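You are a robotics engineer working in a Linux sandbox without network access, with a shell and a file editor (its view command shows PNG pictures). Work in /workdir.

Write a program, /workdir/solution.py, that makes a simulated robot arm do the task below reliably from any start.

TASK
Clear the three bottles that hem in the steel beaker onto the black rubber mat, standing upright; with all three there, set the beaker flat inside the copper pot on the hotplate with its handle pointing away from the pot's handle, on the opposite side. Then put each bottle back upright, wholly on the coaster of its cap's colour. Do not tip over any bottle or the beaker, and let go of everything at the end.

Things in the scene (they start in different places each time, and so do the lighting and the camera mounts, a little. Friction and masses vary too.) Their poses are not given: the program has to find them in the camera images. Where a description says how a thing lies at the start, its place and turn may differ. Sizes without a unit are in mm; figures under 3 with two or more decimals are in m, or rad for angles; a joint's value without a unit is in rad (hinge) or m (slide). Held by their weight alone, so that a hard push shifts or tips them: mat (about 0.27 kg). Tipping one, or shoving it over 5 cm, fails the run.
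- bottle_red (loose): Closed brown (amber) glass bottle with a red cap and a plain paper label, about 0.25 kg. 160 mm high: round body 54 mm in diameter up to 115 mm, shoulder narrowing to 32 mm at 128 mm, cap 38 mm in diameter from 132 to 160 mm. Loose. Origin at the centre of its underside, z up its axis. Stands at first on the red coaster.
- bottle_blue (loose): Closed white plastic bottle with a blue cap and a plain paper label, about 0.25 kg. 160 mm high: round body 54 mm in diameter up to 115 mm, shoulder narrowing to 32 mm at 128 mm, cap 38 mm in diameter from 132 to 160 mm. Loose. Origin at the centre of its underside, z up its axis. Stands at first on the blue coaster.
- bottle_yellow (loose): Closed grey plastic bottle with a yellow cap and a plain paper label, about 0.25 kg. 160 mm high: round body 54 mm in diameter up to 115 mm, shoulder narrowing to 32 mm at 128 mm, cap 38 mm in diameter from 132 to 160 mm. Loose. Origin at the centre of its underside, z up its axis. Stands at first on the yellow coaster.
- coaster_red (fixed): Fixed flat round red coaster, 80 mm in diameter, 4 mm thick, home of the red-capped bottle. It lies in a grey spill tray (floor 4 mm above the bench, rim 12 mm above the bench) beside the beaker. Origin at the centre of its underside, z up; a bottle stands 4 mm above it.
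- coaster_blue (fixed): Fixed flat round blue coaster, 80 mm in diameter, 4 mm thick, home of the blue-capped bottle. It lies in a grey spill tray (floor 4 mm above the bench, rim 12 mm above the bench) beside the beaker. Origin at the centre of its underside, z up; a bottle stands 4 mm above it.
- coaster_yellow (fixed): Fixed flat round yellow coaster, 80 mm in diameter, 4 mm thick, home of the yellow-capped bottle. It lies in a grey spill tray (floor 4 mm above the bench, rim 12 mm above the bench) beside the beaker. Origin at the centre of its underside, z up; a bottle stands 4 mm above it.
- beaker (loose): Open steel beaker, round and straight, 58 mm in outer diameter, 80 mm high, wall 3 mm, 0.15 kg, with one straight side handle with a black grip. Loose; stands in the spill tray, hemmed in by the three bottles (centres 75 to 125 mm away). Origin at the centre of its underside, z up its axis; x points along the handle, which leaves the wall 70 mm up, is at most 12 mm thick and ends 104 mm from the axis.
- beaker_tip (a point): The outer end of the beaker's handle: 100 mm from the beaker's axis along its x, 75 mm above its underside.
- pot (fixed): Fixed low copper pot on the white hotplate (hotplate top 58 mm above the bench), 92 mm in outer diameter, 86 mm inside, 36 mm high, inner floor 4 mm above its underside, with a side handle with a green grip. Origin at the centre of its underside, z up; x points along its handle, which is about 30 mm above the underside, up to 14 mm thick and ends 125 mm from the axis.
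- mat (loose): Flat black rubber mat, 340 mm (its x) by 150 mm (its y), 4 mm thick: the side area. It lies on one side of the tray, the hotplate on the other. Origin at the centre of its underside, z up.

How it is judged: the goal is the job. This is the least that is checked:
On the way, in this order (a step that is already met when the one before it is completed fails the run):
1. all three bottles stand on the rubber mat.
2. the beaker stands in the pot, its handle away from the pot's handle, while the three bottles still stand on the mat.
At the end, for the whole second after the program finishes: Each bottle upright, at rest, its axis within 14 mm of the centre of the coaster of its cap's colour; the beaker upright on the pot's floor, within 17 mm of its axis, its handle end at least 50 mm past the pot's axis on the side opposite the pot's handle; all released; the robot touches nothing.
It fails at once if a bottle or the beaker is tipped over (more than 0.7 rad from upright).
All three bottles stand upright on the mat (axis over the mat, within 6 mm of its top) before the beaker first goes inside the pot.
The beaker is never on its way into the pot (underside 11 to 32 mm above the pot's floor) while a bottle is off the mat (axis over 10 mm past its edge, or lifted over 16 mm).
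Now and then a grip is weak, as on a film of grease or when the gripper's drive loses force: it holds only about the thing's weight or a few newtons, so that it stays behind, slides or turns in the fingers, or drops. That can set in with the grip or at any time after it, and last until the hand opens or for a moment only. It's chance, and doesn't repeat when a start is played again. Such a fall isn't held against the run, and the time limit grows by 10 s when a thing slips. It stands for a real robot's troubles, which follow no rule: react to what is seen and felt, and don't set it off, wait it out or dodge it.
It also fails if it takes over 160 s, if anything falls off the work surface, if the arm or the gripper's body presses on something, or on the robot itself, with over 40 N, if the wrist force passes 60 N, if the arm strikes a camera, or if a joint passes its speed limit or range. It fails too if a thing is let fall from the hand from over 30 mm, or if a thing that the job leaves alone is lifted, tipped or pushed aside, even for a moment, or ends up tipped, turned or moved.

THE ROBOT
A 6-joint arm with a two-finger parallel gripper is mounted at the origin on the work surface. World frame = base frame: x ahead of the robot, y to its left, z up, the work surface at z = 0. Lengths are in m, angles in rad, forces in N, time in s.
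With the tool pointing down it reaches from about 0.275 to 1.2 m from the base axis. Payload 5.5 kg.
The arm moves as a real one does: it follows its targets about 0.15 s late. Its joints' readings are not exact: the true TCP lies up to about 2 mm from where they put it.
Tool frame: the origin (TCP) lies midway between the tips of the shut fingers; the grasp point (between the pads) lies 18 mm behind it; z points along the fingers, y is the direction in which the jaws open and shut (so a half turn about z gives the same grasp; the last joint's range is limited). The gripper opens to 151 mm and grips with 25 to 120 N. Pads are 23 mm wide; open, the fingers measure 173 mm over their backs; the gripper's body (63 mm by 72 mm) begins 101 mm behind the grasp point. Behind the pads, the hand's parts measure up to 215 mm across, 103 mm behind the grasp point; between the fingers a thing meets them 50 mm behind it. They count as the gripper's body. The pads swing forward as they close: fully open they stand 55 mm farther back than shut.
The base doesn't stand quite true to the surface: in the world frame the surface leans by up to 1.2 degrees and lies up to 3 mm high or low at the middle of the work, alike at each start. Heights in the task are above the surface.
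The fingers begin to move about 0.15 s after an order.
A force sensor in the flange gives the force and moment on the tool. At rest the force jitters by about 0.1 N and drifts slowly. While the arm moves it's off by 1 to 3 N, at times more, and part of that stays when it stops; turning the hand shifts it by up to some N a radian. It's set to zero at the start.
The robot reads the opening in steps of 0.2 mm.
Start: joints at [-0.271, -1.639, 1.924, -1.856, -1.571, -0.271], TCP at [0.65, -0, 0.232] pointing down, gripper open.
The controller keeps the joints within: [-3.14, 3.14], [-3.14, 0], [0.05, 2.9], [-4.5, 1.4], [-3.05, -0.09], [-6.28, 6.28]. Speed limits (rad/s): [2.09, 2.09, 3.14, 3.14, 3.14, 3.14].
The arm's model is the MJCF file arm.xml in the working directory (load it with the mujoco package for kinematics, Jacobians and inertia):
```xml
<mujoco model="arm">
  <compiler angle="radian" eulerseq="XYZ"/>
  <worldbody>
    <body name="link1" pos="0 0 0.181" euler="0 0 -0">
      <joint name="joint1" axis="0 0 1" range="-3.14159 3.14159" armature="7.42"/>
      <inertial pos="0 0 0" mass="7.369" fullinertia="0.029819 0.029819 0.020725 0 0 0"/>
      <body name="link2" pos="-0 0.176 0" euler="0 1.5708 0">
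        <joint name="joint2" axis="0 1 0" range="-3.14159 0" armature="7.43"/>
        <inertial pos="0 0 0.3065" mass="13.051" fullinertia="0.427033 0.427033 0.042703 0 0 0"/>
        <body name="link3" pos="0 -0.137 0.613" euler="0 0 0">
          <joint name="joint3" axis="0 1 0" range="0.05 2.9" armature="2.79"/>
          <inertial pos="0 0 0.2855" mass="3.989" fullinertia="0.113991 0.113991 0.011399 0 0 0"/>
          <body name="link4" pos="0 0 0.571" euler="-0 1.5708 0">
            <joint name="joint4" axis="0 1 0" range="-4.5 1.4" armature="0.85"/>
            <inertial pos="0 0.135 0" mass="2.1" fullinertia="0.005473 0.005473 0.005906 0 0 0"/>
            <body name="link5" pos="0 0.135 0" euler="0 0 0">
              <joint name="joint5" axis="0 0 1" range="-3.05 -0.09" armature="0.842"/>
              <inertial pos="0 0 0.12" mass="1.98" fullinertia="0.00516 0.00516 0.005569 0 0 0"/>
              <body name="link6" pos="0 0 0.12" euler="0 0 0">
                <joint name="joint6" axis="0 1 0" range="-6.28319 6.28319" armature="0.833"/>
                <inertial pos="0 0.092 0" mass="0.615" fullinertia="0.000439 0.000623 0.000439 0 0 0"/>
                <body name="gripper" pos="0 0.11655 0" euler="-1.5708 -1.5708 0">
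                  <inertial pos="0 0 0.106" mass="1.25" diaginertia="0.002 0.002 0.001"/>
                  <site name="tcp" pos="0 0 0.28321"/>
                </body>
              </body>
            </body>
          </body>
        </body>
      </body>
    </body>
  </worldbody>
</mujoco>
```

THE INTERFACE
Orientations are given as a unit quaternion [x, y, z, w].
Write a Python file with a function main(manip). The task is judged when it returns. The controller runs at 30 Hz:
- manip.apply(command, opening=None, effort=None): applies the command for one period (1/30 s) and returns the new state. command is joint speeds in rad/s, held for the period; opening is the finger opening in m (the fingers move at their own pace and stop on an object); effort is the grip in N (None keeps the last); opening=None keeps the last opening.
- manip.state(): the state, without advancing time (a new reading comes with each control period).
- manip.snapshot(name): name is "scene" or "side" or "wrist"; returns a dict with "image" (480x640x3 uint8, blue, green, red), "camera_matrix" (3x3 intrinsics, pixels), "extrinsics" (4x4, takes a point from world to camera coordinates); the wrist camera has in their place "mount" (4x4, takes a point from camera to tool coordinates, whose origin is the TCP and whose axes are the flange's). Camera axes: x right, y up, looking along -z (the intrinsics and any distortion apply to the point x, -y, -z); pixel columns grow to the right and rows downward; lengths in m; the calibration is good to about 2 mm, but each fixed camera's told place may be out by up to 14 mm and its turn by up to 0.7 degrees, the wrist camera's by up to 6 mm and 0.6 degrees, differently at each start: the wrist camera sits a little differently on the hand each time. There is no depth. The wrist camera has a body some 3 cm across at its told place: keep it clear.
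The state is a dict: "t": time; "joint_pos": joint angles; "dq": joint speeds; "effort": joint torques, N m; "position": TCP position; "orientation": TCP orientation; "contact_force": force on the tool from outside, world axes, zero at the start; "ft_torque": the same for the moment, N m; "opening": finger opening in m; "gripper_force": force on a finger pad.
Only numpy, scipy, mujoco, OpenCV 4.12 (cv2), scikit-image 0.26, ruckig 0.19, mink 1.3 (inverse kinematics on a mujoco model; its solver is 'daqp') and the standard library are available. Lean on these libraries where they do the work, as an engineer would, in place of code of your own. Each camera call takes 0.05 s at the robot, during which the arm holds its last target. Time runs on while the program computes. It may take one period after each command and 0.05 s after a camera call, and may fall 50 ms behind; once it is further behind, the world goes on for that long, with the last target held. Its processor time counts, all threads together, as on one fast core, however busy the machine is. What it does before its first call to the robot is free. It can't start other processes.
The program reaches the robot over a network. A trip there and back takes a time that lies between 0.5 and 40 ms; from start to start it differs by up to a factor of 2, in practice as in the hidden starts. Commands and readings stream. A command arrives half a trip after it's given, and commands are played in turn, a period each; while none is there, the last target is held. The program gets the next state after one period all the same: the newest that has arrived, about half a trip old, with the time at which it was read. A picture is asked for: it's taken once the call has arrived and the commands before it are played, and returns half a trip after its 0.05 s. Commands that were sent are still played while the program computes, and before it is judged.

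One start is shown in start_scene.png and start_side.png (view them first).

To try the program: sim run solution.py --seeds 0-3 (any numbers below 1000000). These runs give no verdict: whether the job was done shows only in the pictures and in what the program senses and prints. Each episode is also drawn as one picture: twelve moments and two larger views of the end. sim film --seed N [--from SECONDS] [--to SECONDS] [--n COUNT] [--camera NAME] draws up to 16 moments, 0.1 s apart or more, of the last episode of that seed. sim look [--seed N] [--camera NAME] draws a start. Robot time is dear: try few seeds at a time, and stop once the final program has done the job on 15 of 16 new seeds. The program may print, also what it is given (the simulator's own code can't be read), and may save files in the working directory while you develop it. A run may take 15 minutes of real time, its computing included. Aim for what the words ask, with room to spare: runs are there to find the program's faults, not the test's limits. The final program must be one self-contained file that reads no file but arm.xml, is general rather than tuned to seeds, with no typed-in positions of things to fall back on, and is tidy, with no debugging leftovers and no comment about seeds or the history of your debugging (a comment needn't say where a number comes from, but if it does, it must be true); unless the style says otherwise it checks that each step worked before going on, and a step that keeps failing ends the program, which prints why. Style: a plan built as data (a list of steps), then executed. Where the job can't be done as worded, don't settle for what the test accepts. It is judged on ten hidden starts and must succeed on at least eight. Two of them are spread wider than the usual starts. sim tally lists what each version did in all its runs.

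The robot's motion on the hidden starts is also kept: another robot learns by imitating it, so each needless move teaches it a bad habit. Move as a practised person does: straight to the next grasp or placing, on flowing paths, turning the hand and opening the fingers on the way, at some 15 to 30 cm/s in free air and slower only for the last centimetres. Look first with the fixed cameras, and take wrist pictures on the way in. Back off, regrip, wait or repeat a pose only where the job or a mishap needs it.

```bash
cd /workdir; ls -la; cat arm.xml | head -5; sim --help; nproc
```

View /workdir/start_scene.png

View /workdir/start_side.png

```text
total 800
drwxr-xr-x  3 agent agent   4096 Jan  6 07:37 .
drwxr-xr-x 23 root  root    4096 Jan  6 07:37 ..
-rw-r--r--  1 agent agent   1917 Jan  1  1970 arm.xml
drwxr-xr-x  2 agent agent   4096 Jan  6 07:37 pics
-rw-r--r--  1 agent agent 417183 Jan  1  1970 start_scene.png
-rw-r--r--  1 agent agent 381491 Jan  1  1970 start_side.png
<mujoco model="arm">
  <compiler angle="radian" eulerseq="XYZ"/>
  <worldbody>
    <body name="link1" pos="0 0 0.181" euler="0 0 -0">
      <joint name="joint1" axis="0 0 1" range="-3.14159 3.14159" armature="7.42"/>
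usage: sim [-h] {run,look,film,tally} ...

positional arguments:
  {run,look,film,tally}

options:
  -h, --help            show this help message and exit
4
```

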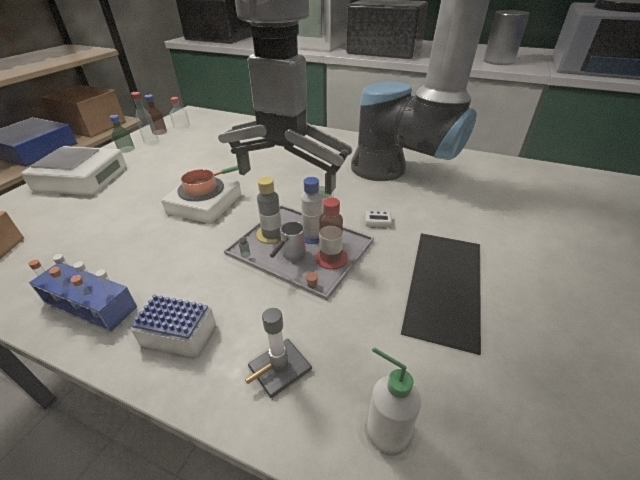

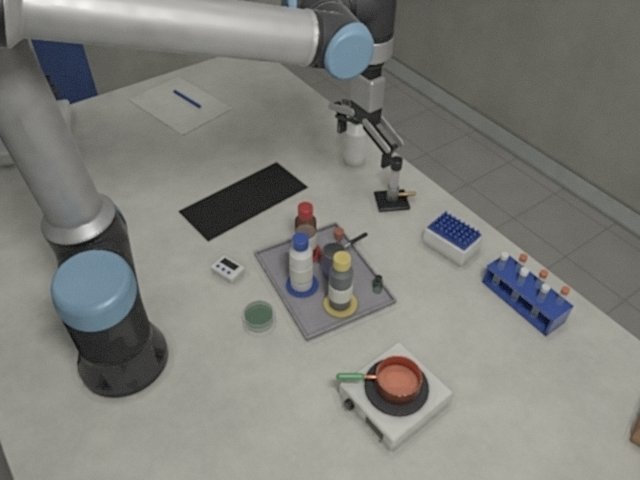

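```bash
cd /workdir; for c in run look film tally; do sim $c --help; done; ls pics; for s in 1 2 3; do sim look --seed $s; done; sim look --seed 1 --camera wrist; python -V
```

```text
usage: sim run [-h] [--seeds SEEDS] [--film] program

positional arguments:
  program

options:
  -h, --help     show this help message and exit
  --seeds SEEDS
  --film
usage: sim look [-h] [--seed SEED] [--camera CAMERA]

options:
  -h, --help       show this help message and exit
  --seed SEED
  --camera CAMERA
usage: sim film [-h] [--seed SEED] [--from START] [--to STOP] [--n N]
                [--camera CAMERA]

options:
  -h, --help       show this help message and exit
  --seed SEED
  --from START
  --to STOP
  --n N
  --camera CAMERA
usage: sim tally [-h] [program]

positional arguments:
  program

options:
  -h, --help  show this help message and exit
picture: /workdir/pics/look_1.png
picture: /workdir/pics/look_2.png
picture: /workdir/pics/look_3.png
picture: /workdir/pics/look_4.png
Python 3.13.15
```

View /workdir/pics/look_1.png

View /workdir/pics/look_2.png

View /workdir/pics/look_4.png

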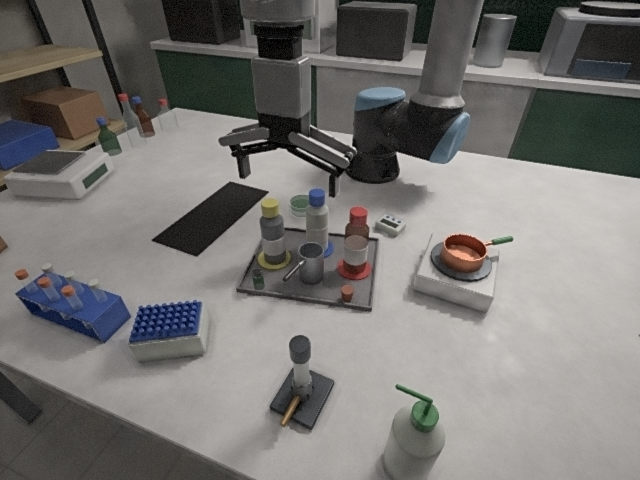

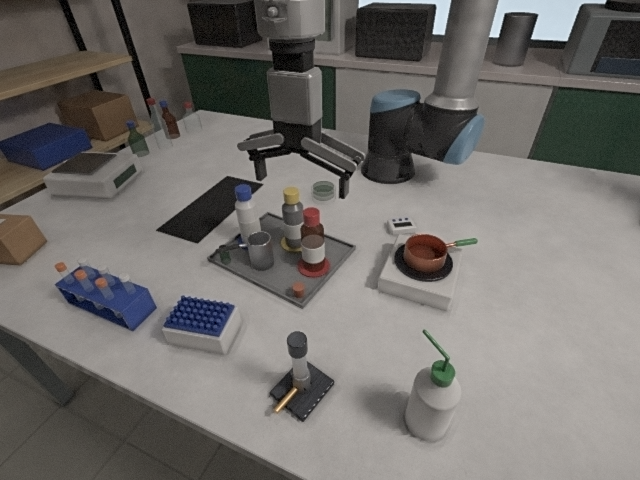

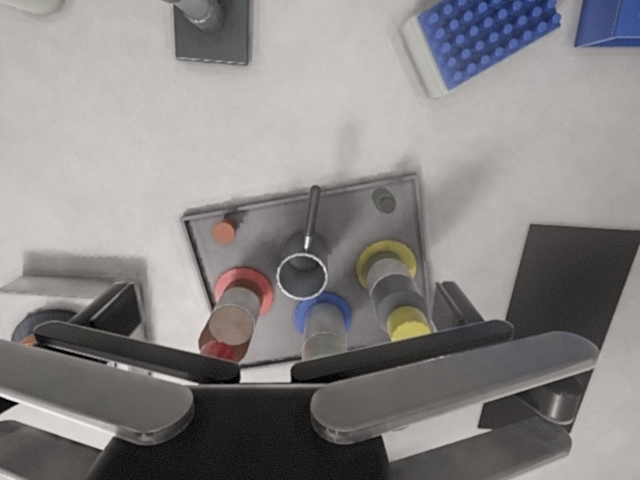

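```bash
cd /workdir; mkdir -p data dev; cat > dev/probe.py <<'E'
import pickle, time, numpy as np, os
def main(manip):
    d={'state':manip.state()}
    for n in ('scene','side','wrist'):
        d[n]=manip.snapshot(n)
    k=int(abs(d['scene']['extrinsics'][0,3])*1e7)
    pickle.dump(d,open(f'/workdir/data/start_{k}.pkl','wb'))
    np.set_printoptions(precision=4,suppress=True)
    print(k)
    for n in ('scene','side','wrist'):
        print(n,{a:b for a,b in d[n].items() if a!='image'})
    print(d['state'], manip.state()['t'])
E
time sim run dev/probe.py --seeds 0-1; ls data pics
```

```text
seed 0: ran (1.47 s)
  peaks (forces smoothed over 0.04 s; joint_speed as a share of its limit): {'wrist_N': 0.03, 'joint_speed': 0.0}
  printed:
    1986568
    scene {'camera_matrix': array([[355.9776,   0.    , 322.5021],
           [  0.    , 355.9776, 243.4956],
           [  0.    ,   0.    ,   1.    ]]), 'extrinsics': array([[-0.3971,  0.9176,  0.0204,  0.1987],
           [-0.5809, -0.2685,  0.7684,  0.2429],
           [ 0.7106,  0.2933,  0.6396, -1.2609],
           [ 0.    ,  0.    ,  0.    ,  1.    ]])}
    side {'camera_matrix': array([[586.343 ,   0.    , 322.1265],
           [  0.    , 586.343 , 242.0173],
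           [  0.    ,   0.    ,   1.    ]]), 'extrinsics': array([[ 0.8205, -0.5714, -0.0156, -0.4329],
           [ 0.4205,  0.585 ,  0.6935, -0.2632],
           [-0.3872, -0.5756,  0.7203, -1.289 ],
           [ 0.    ,  0.    ,  0.    ,  1.    ]])}
    wrist {'camera_matrix': array([[367.8154,   0.    , 322.3632],
           [  0.    , 367.8154, 238.2573],
           [  0.    ,   0.    ,   1.    ]]), 'mount': array([[ 0.0001,  0.9403,  0.3402,  0.0919],
           [ 1.    ,  0.0002, -0.0007,  0.0151],
           [-0.0007,  0.3402, -0.9403, -0.2221],
           [ 0.    ,  0.    ,  0.    ,  1.    ]])}
    {'t': 0.0, 'joint_pos': array([-0.271 , -1.6387,  1.9242, -1.8563, -1.5708, -0.271 ]), 'dq': array([ 0.0005, -0.0004, -0.0005, -0.0005, -0.0005,  0.0002]), 'effort': array([ -0.3483, -39.2091, -47.4376,  -4.6124,   0.0032,   0.0168]), 'position': array([ 0.65 , -0.   ,  0.232]), 'orientation': array([ 1.,  0., -0.,  0.]), 'contact_force': array([0., 0., 0.]), 'ft_torque': array([-0.    , -0.0005,  0.0003]), 'gripper_force': 0.0, 'opening': 0.150766} 0.1667
seed 1: ran (1.47 s)
  peaks (forces smoothed over 0.04 s; joint_speed as a share of its limit): {'wrist_N': 0.03, 'joint_speed': 0.0}
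  printed:
    1741965
    scene {'camera_matrix': array([[355.9776,   0.    , 322.5021],
           [  0.    , 355.9776, 243.4956],
           [  0.    ,   0.    ,   1.    ]]), 'extrinsics': array([[-0.358 ,  0.9336,  0.0161,  0.1742],
           [-0.5795, -0.2357,  0.7802,  0.2604],
           [ 0.7321,  0.27  ,  0.6254, -1.2403],
           [ 0.    ,  0.    ,  0.    ,  1.    ]])}
    side {'camera_matrix': array([[586.343 ,   0.    , 322.1265],
           [  0.    , 586.343 , 242.0173],
           [  0.    ,   0.    ,   1.    ]]), 'extrinsics': array([[ 0.8028, -0.5952, -0.035 , -0.4234],
           [ 0.4532,  0.571 ,  0.6846, -0.2823],
           [-0.3875, -0.5655,  0.7281, -1.2927],
           [ 0.    ,  0.    ,  0.    ,  1.    ]])}
    wrist {'camera_matrix': array([[367.8154,   0.    , 322.3632],
           [  0.    , 367.8154, 238.2573],
           [  0.    ,   0.    ,   1.    ]]), 'mount': array([[ 0.0001,  0.9403,  0.3402,  0.0919],
           [ 1.    ,  0.0002, -0.0007,  0.0151],
           [-0.0007,  0.3402, -0.9403, -0.2221],
           [ 0.    ,  0.    ,  0.    ,  1.    ]])}
    {'t': 0.0, 'joint_pos': array([-0.271 , -1.6387,  1.9242, -1.8563, -1.5708, -0.271 ]), 'dq': array([-0.0001,  0.0001, -0.0003, -0.0002,  0.0012,  0.001 ]), 'effort': array([ -0.3391, -39.2646, -47.4167,  -4.6061,   0.0499,   0.0393]), 'position': array([ 0.65 , -0.   ,  0.232]), 'orientation': array([ 1., -0.,  0.,  0.]), 'contact_force': array([0., 0., 0.]), 'ft_torque': array([0.006 , 0.004 , 0.0023]), 'gripper_force': 0.0, 'opening': 0.150766} 0.1667
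2 run
data:
start_1741965.pkl
start_1986568.pkl

pics:
look_1.png
look_2.png
look_3.png
look_4.png

real	0m4.194s
user	0m0.014s
sys	0m0.013s
```

```bash
cd /workdir; sim run dev/probe.py --seeds 2-23 > dev/probe.log; python - <<'E'
import re,os,subprocess
ks=['1986568','1741965']+re.findall(r'printed:\n\s+(\d+)',open('dev/probe.log').read())
for i,k in enumerate(ks): os.rename(f'data/start_{k}.pkl',f'data/s{i}.pkl')
import pickle,cv2,numpy as np
D=[pickle.load(open(f'data/s{i}.pkl','rb')) for i in range(len(ks))]
for n,(x0,y0,x1,y1) in dict(scene=(120,130,560,380),side=(130,130,530,480),wrist=(0,100,640,440)).items():
  for h in range(2):
    ims=[d[n]['image'][y0:y1,x0:x1] for d in D[h*12:h*12+12]]
    c=3 if n=='wrist' else 4
    cv2.imwrite(f'pics/m_{n}{h}.png',np.vstack([np.hstack(ims[i:i+c]) for i in range(0,12,c)]))
E
```

View /workdir/pics/m_scene0.png

View /workdir/pics/m_side0.png

View /workdir/pics/m_wrist0.png

View /workdir/pics/m_side1.png

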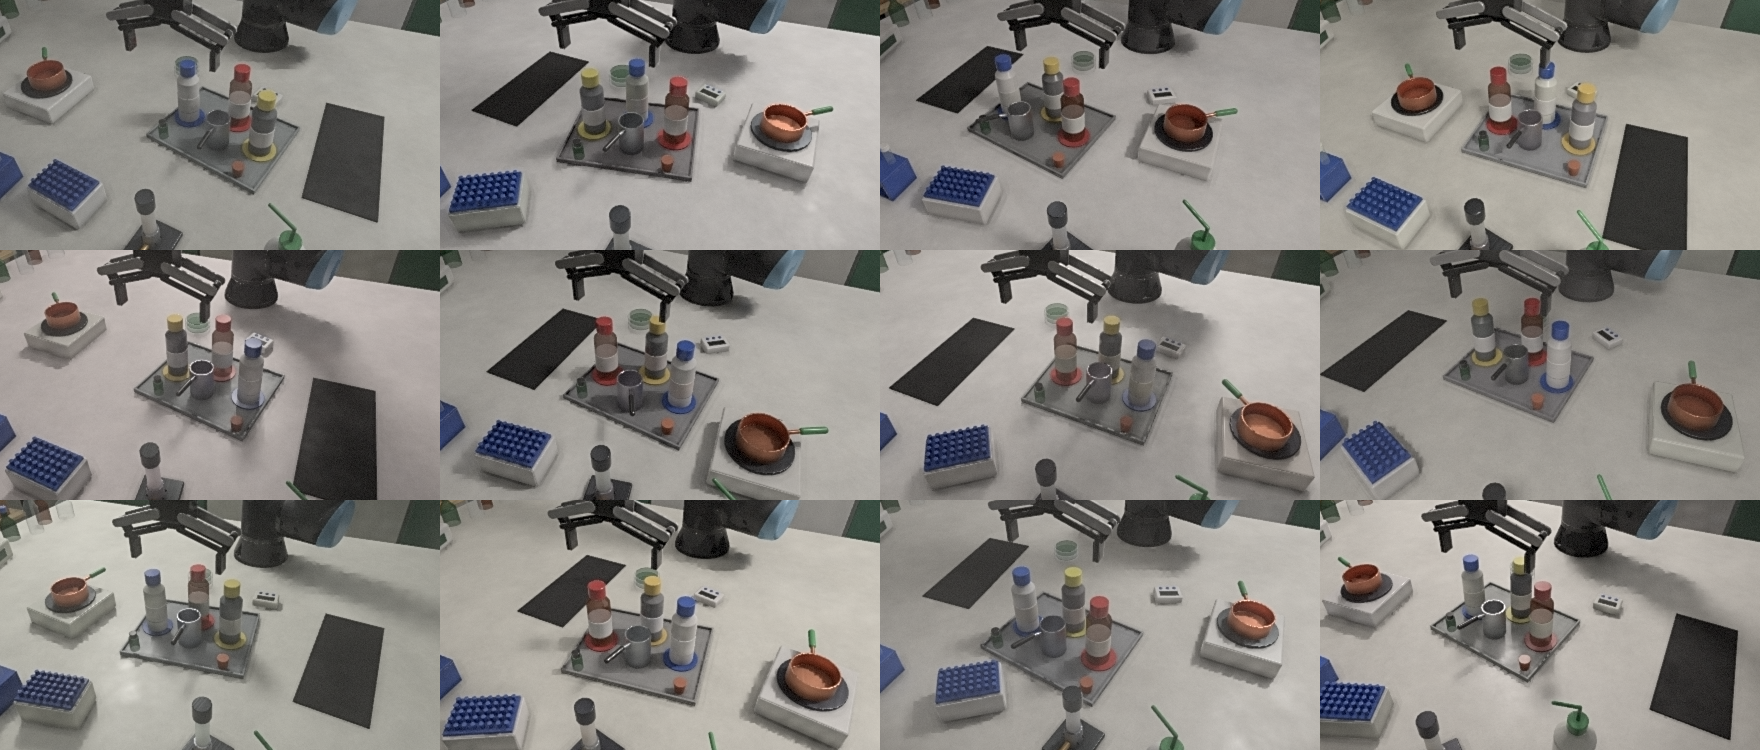

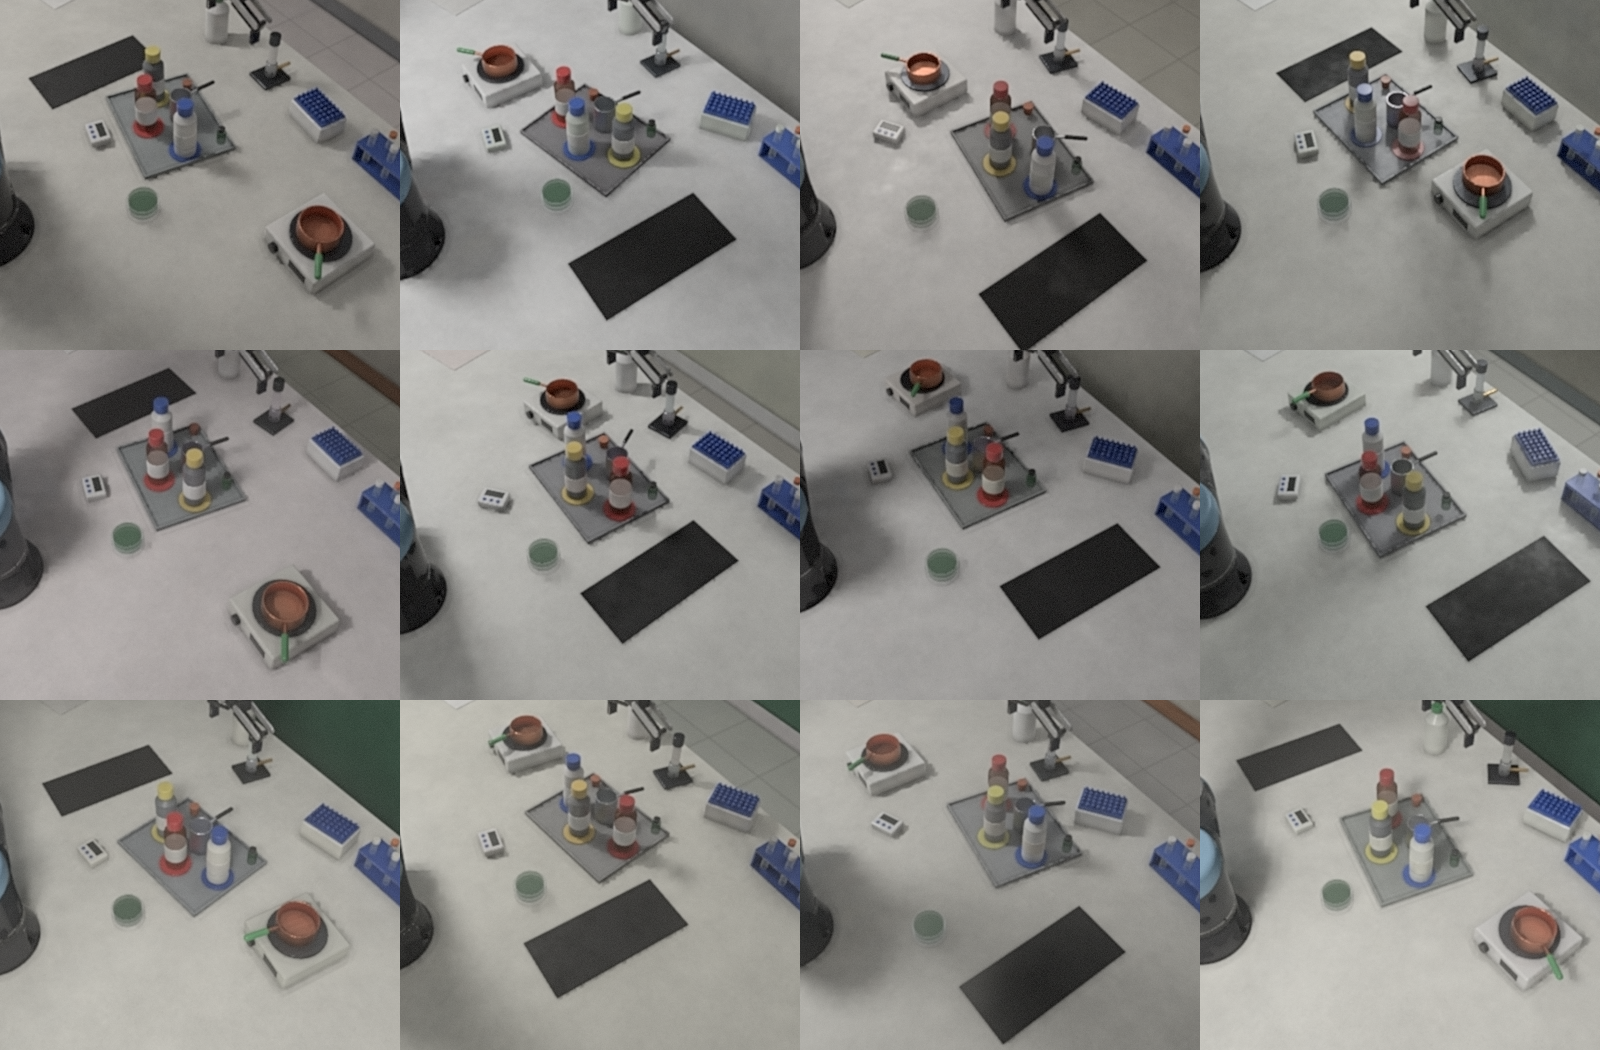

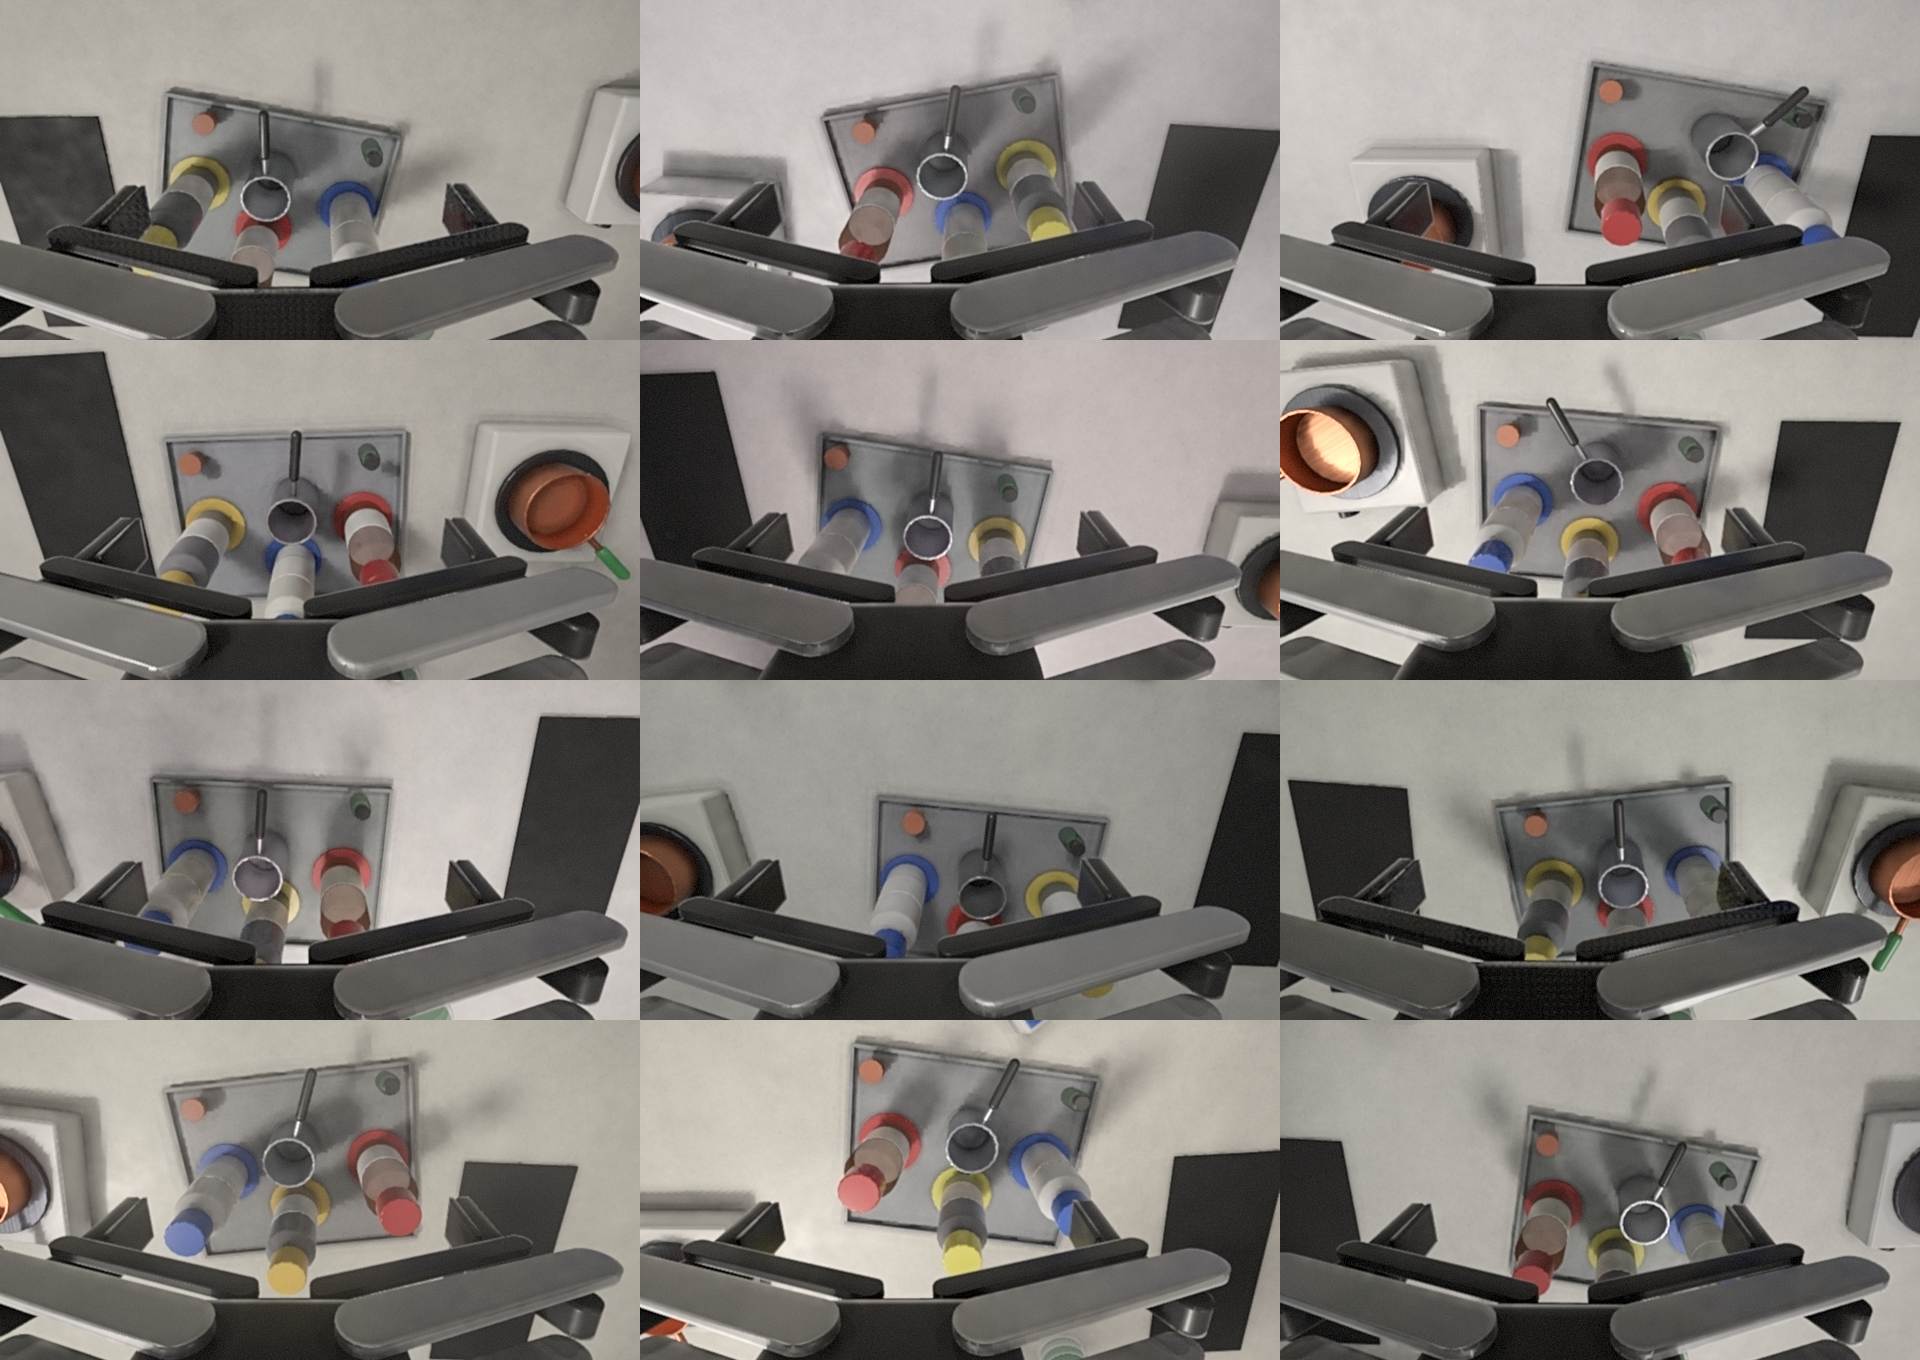

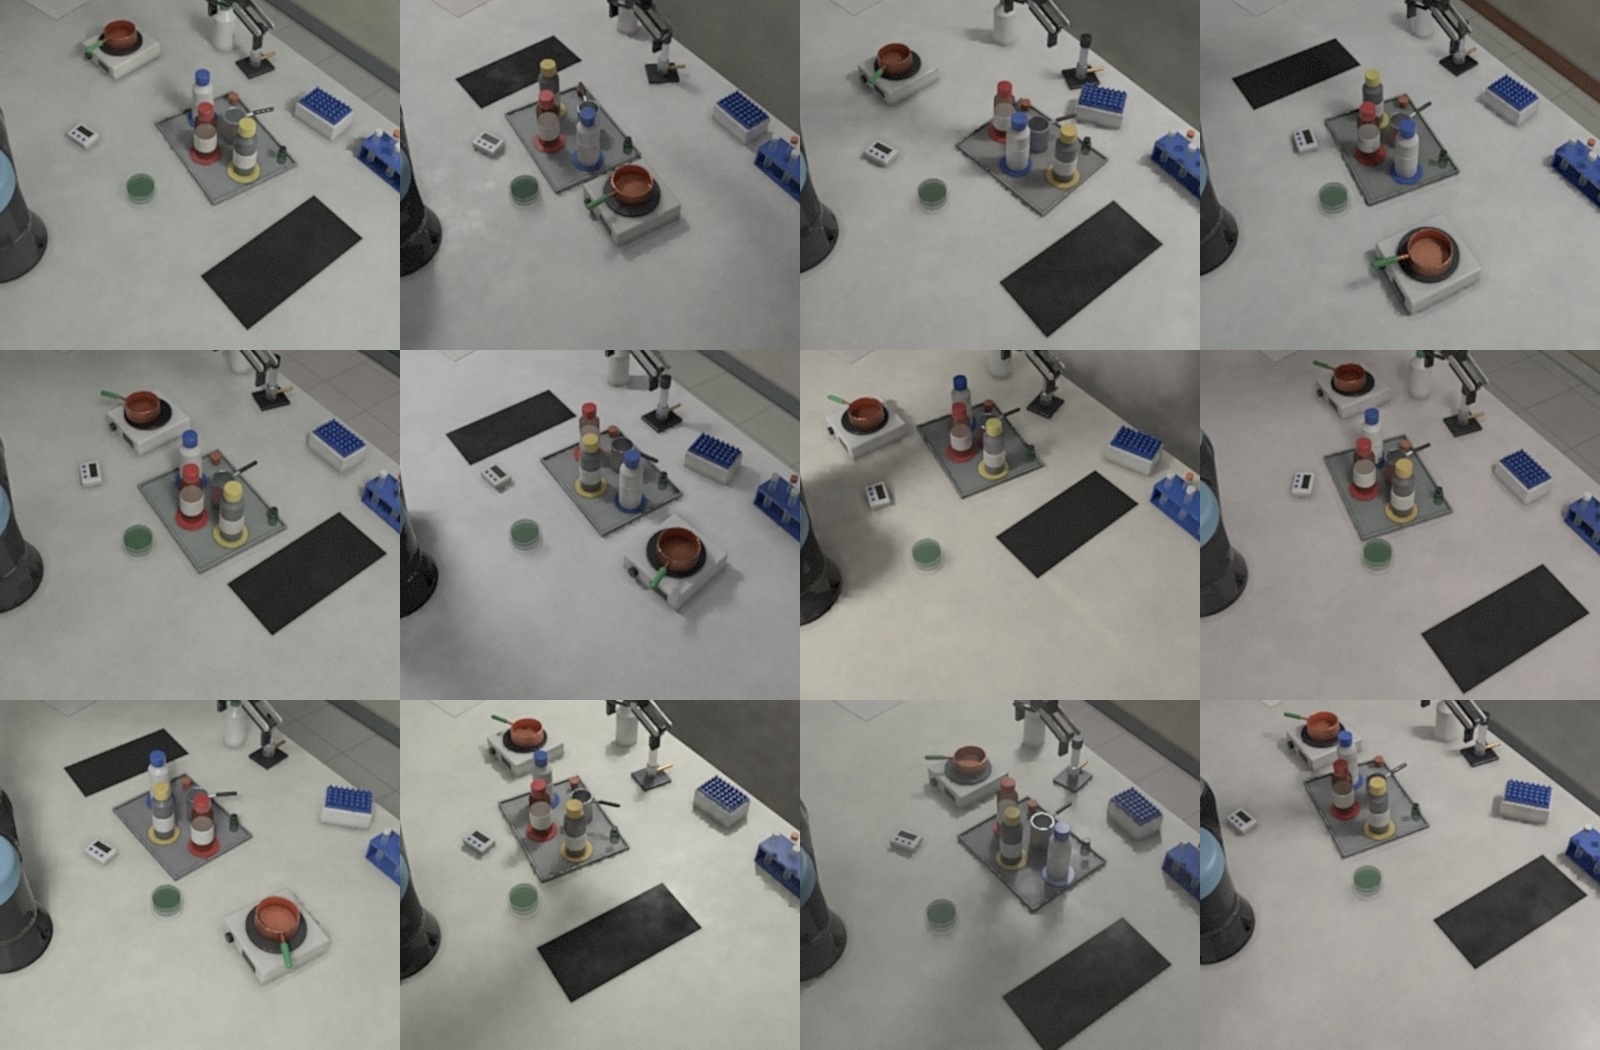

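```bash
cd /workdir; cat > dev/z.py <<'E'
import pickle,cv2,numpy as np
from scipy.spatial.transform import Rotation as R
D=[pickle.load(open(f'data/s{i}.pkl','rb')) for i in range(24)]
print(np.std([d['wrist']['mount'] for d in D],0).max())
rows=[]
for d in D[:12]:
    w=d['wrist'];im=cv2.resize(w['image'],None,fx=4,fy=4,interpolation=cv2.INTER_CUBIC)
    T=np.linalg.inv(w['mount']);K=w['camera_matrix']
    for s in(-1,1):
      for x in (-.0115,.0115):
        for z in(-.055,-.091):
          p=(T@[x,s*.0754,z,1])[:3]*[1,-1,-1];u=K@p;u=u[:2]/u[2]
          cv2.circle(im,tuple(((u+.5)*4).astype(int)),3,(0,0,255),-1)
    rows.append(np.hstack([im[1040:1400,280:680],im[1040:1400,1700:2000]]))
cv2.imwrite('pics/z.png',np.vstack([np.hstack(rows[i:i+3]) for i in range(0,12,3)]))
E
python dev/z.py
```

View /workdir/pics/z.png

```text
4.7661155955847466e-06
```

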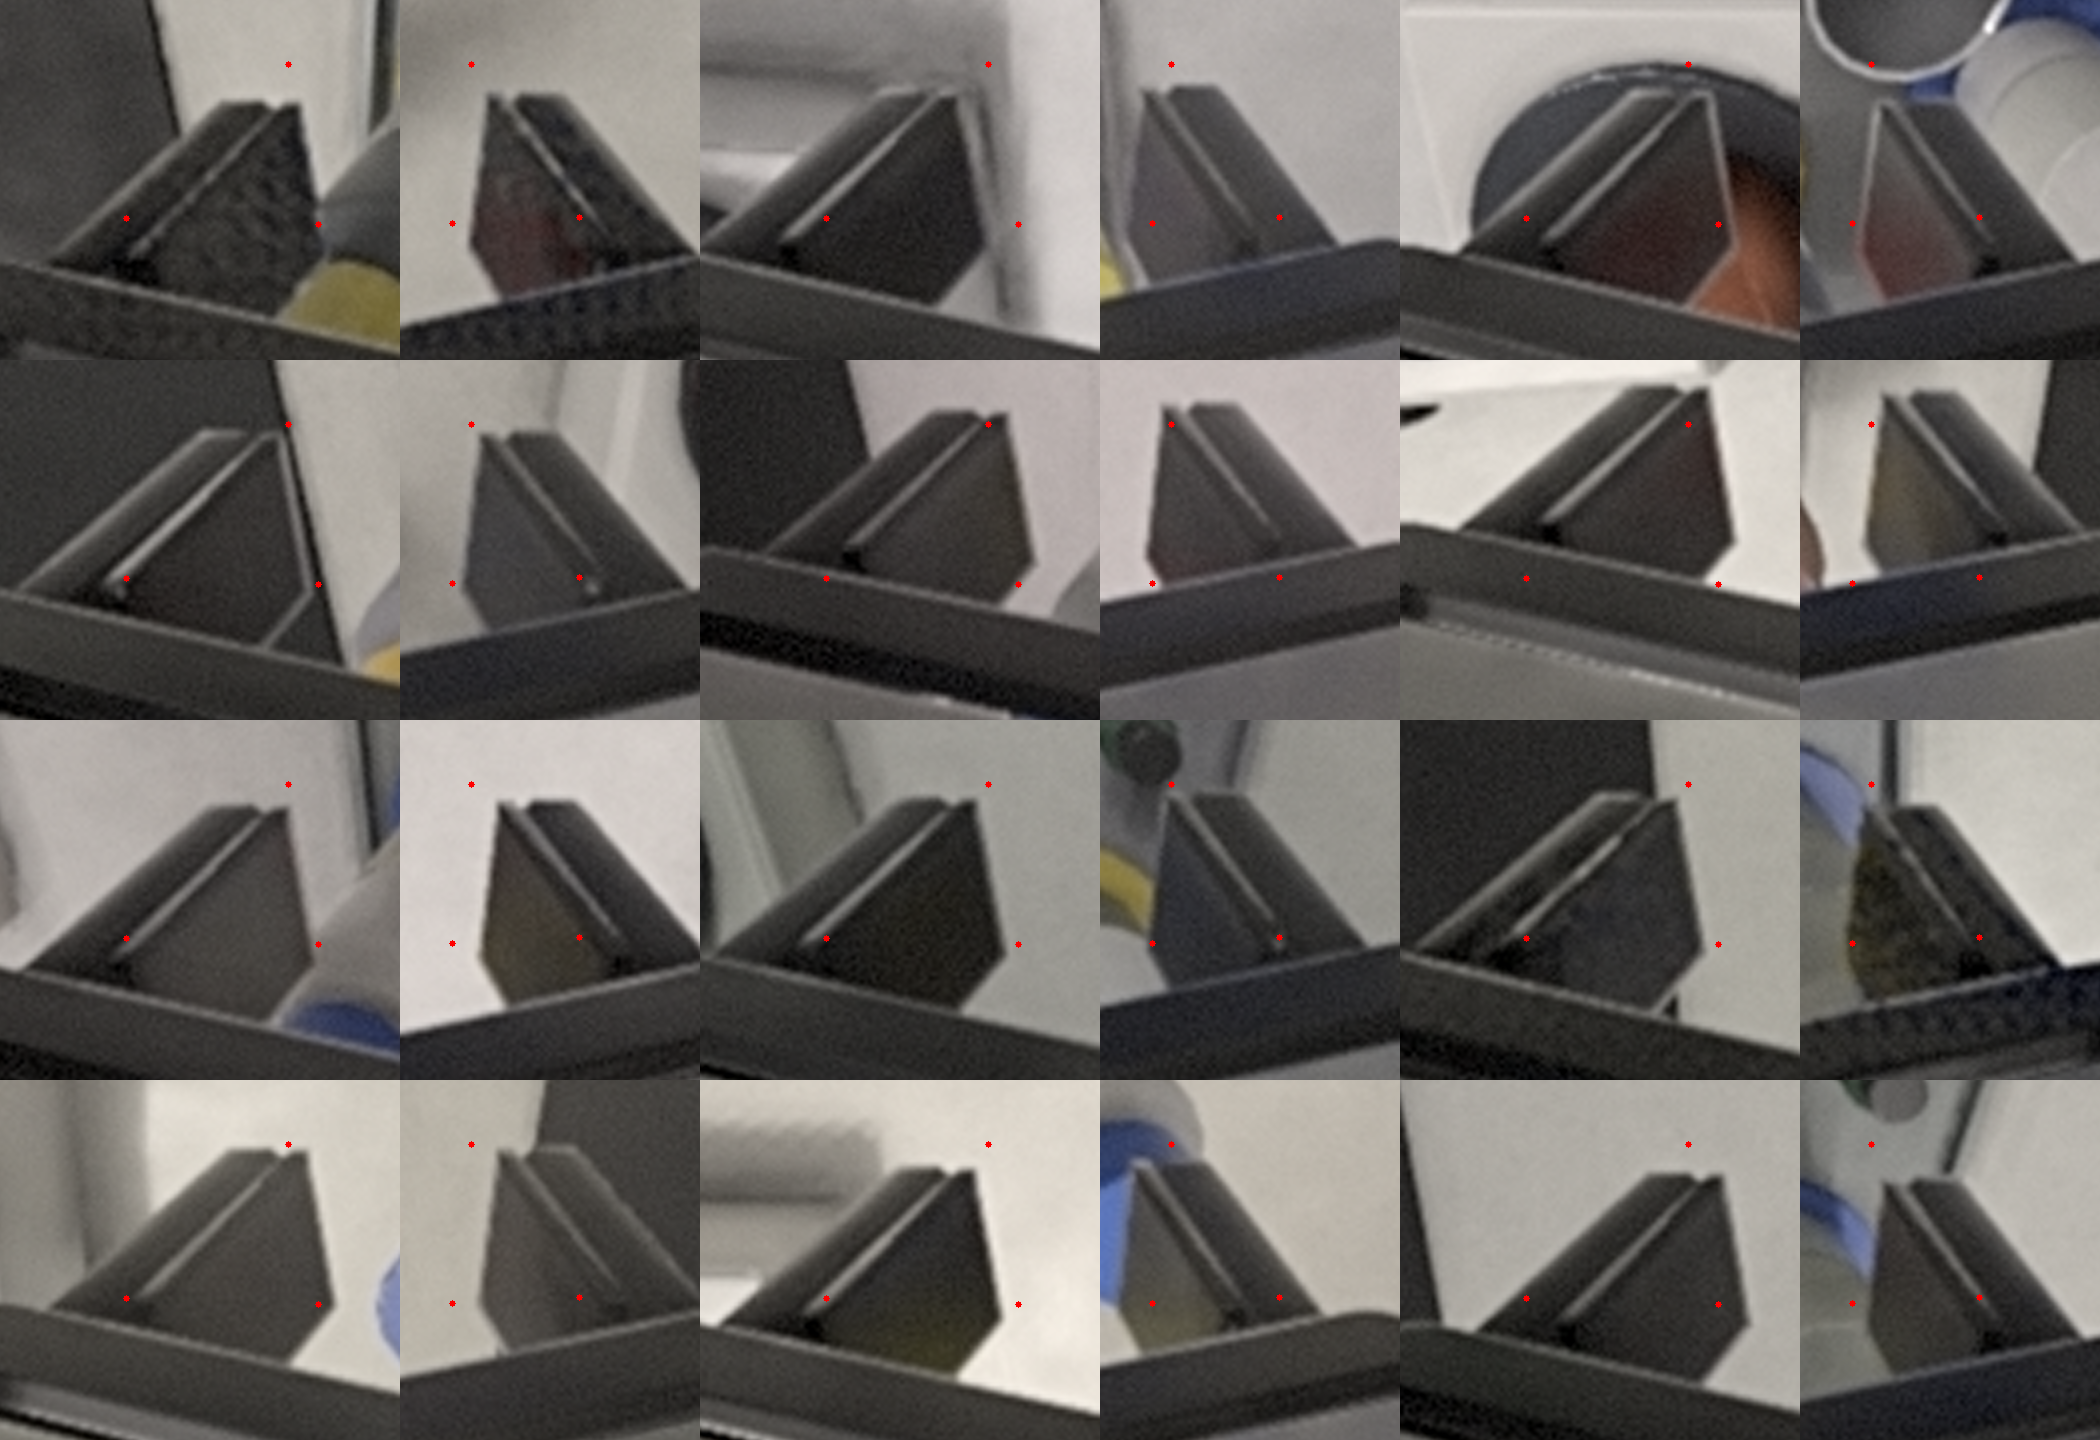

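```bash
cd /workdir; cat > dev/z2.py <<'E'
import pickle,cv2,numpy as np
D=[pickle.load(open(f'data/s{i}.pkl','rb')) for i in range(24)]
rows=[]
for i in (4,6,11,22):
  d=D[i];r=[]
  for n,(x0,y0) in dict(scene=(200,150),side=(200,170)).items():
    im=d[n]['image'];f=im.astype(np.float32)
    g=np.median(f[200:400:4,100:540:4].reshape(-1,3),0);f=f/g
    b,gr,rd=cv2.split(f);s=f.max(2)+.1
    red=(rd-gr-np.abs(gr-b))/s;yel=(np.minimum(rd,gr)-b-.7*np.abs(rd-gr))/s;blu=(b-np.maximum(rd,gr))/s
    m=np.clip(np.dstack([blu,yel,red])*500,0,255).astype(np.uint8)
    for a in(im,m): r.append(cv2.resize(a[y0:y0+160,x0:x0+180],None,fx=2.7,fy=2.7,interpolation=cv2.INTER_CUBIC))
  rows.append(np.hstack(r))
cv2.imwrite('pics/z.png',np.vstack(rows))
for n in('scene','side'): print(np.linalg.inv(D[0][n]['extrinsics'])[:3,3])
E
python dev/z2.py
```

View /workdir/pics/z.png

```text
[1.11590136 0.25268349 0.61582856]
[-0.0331737  -0.83530686  1.10428465]
```

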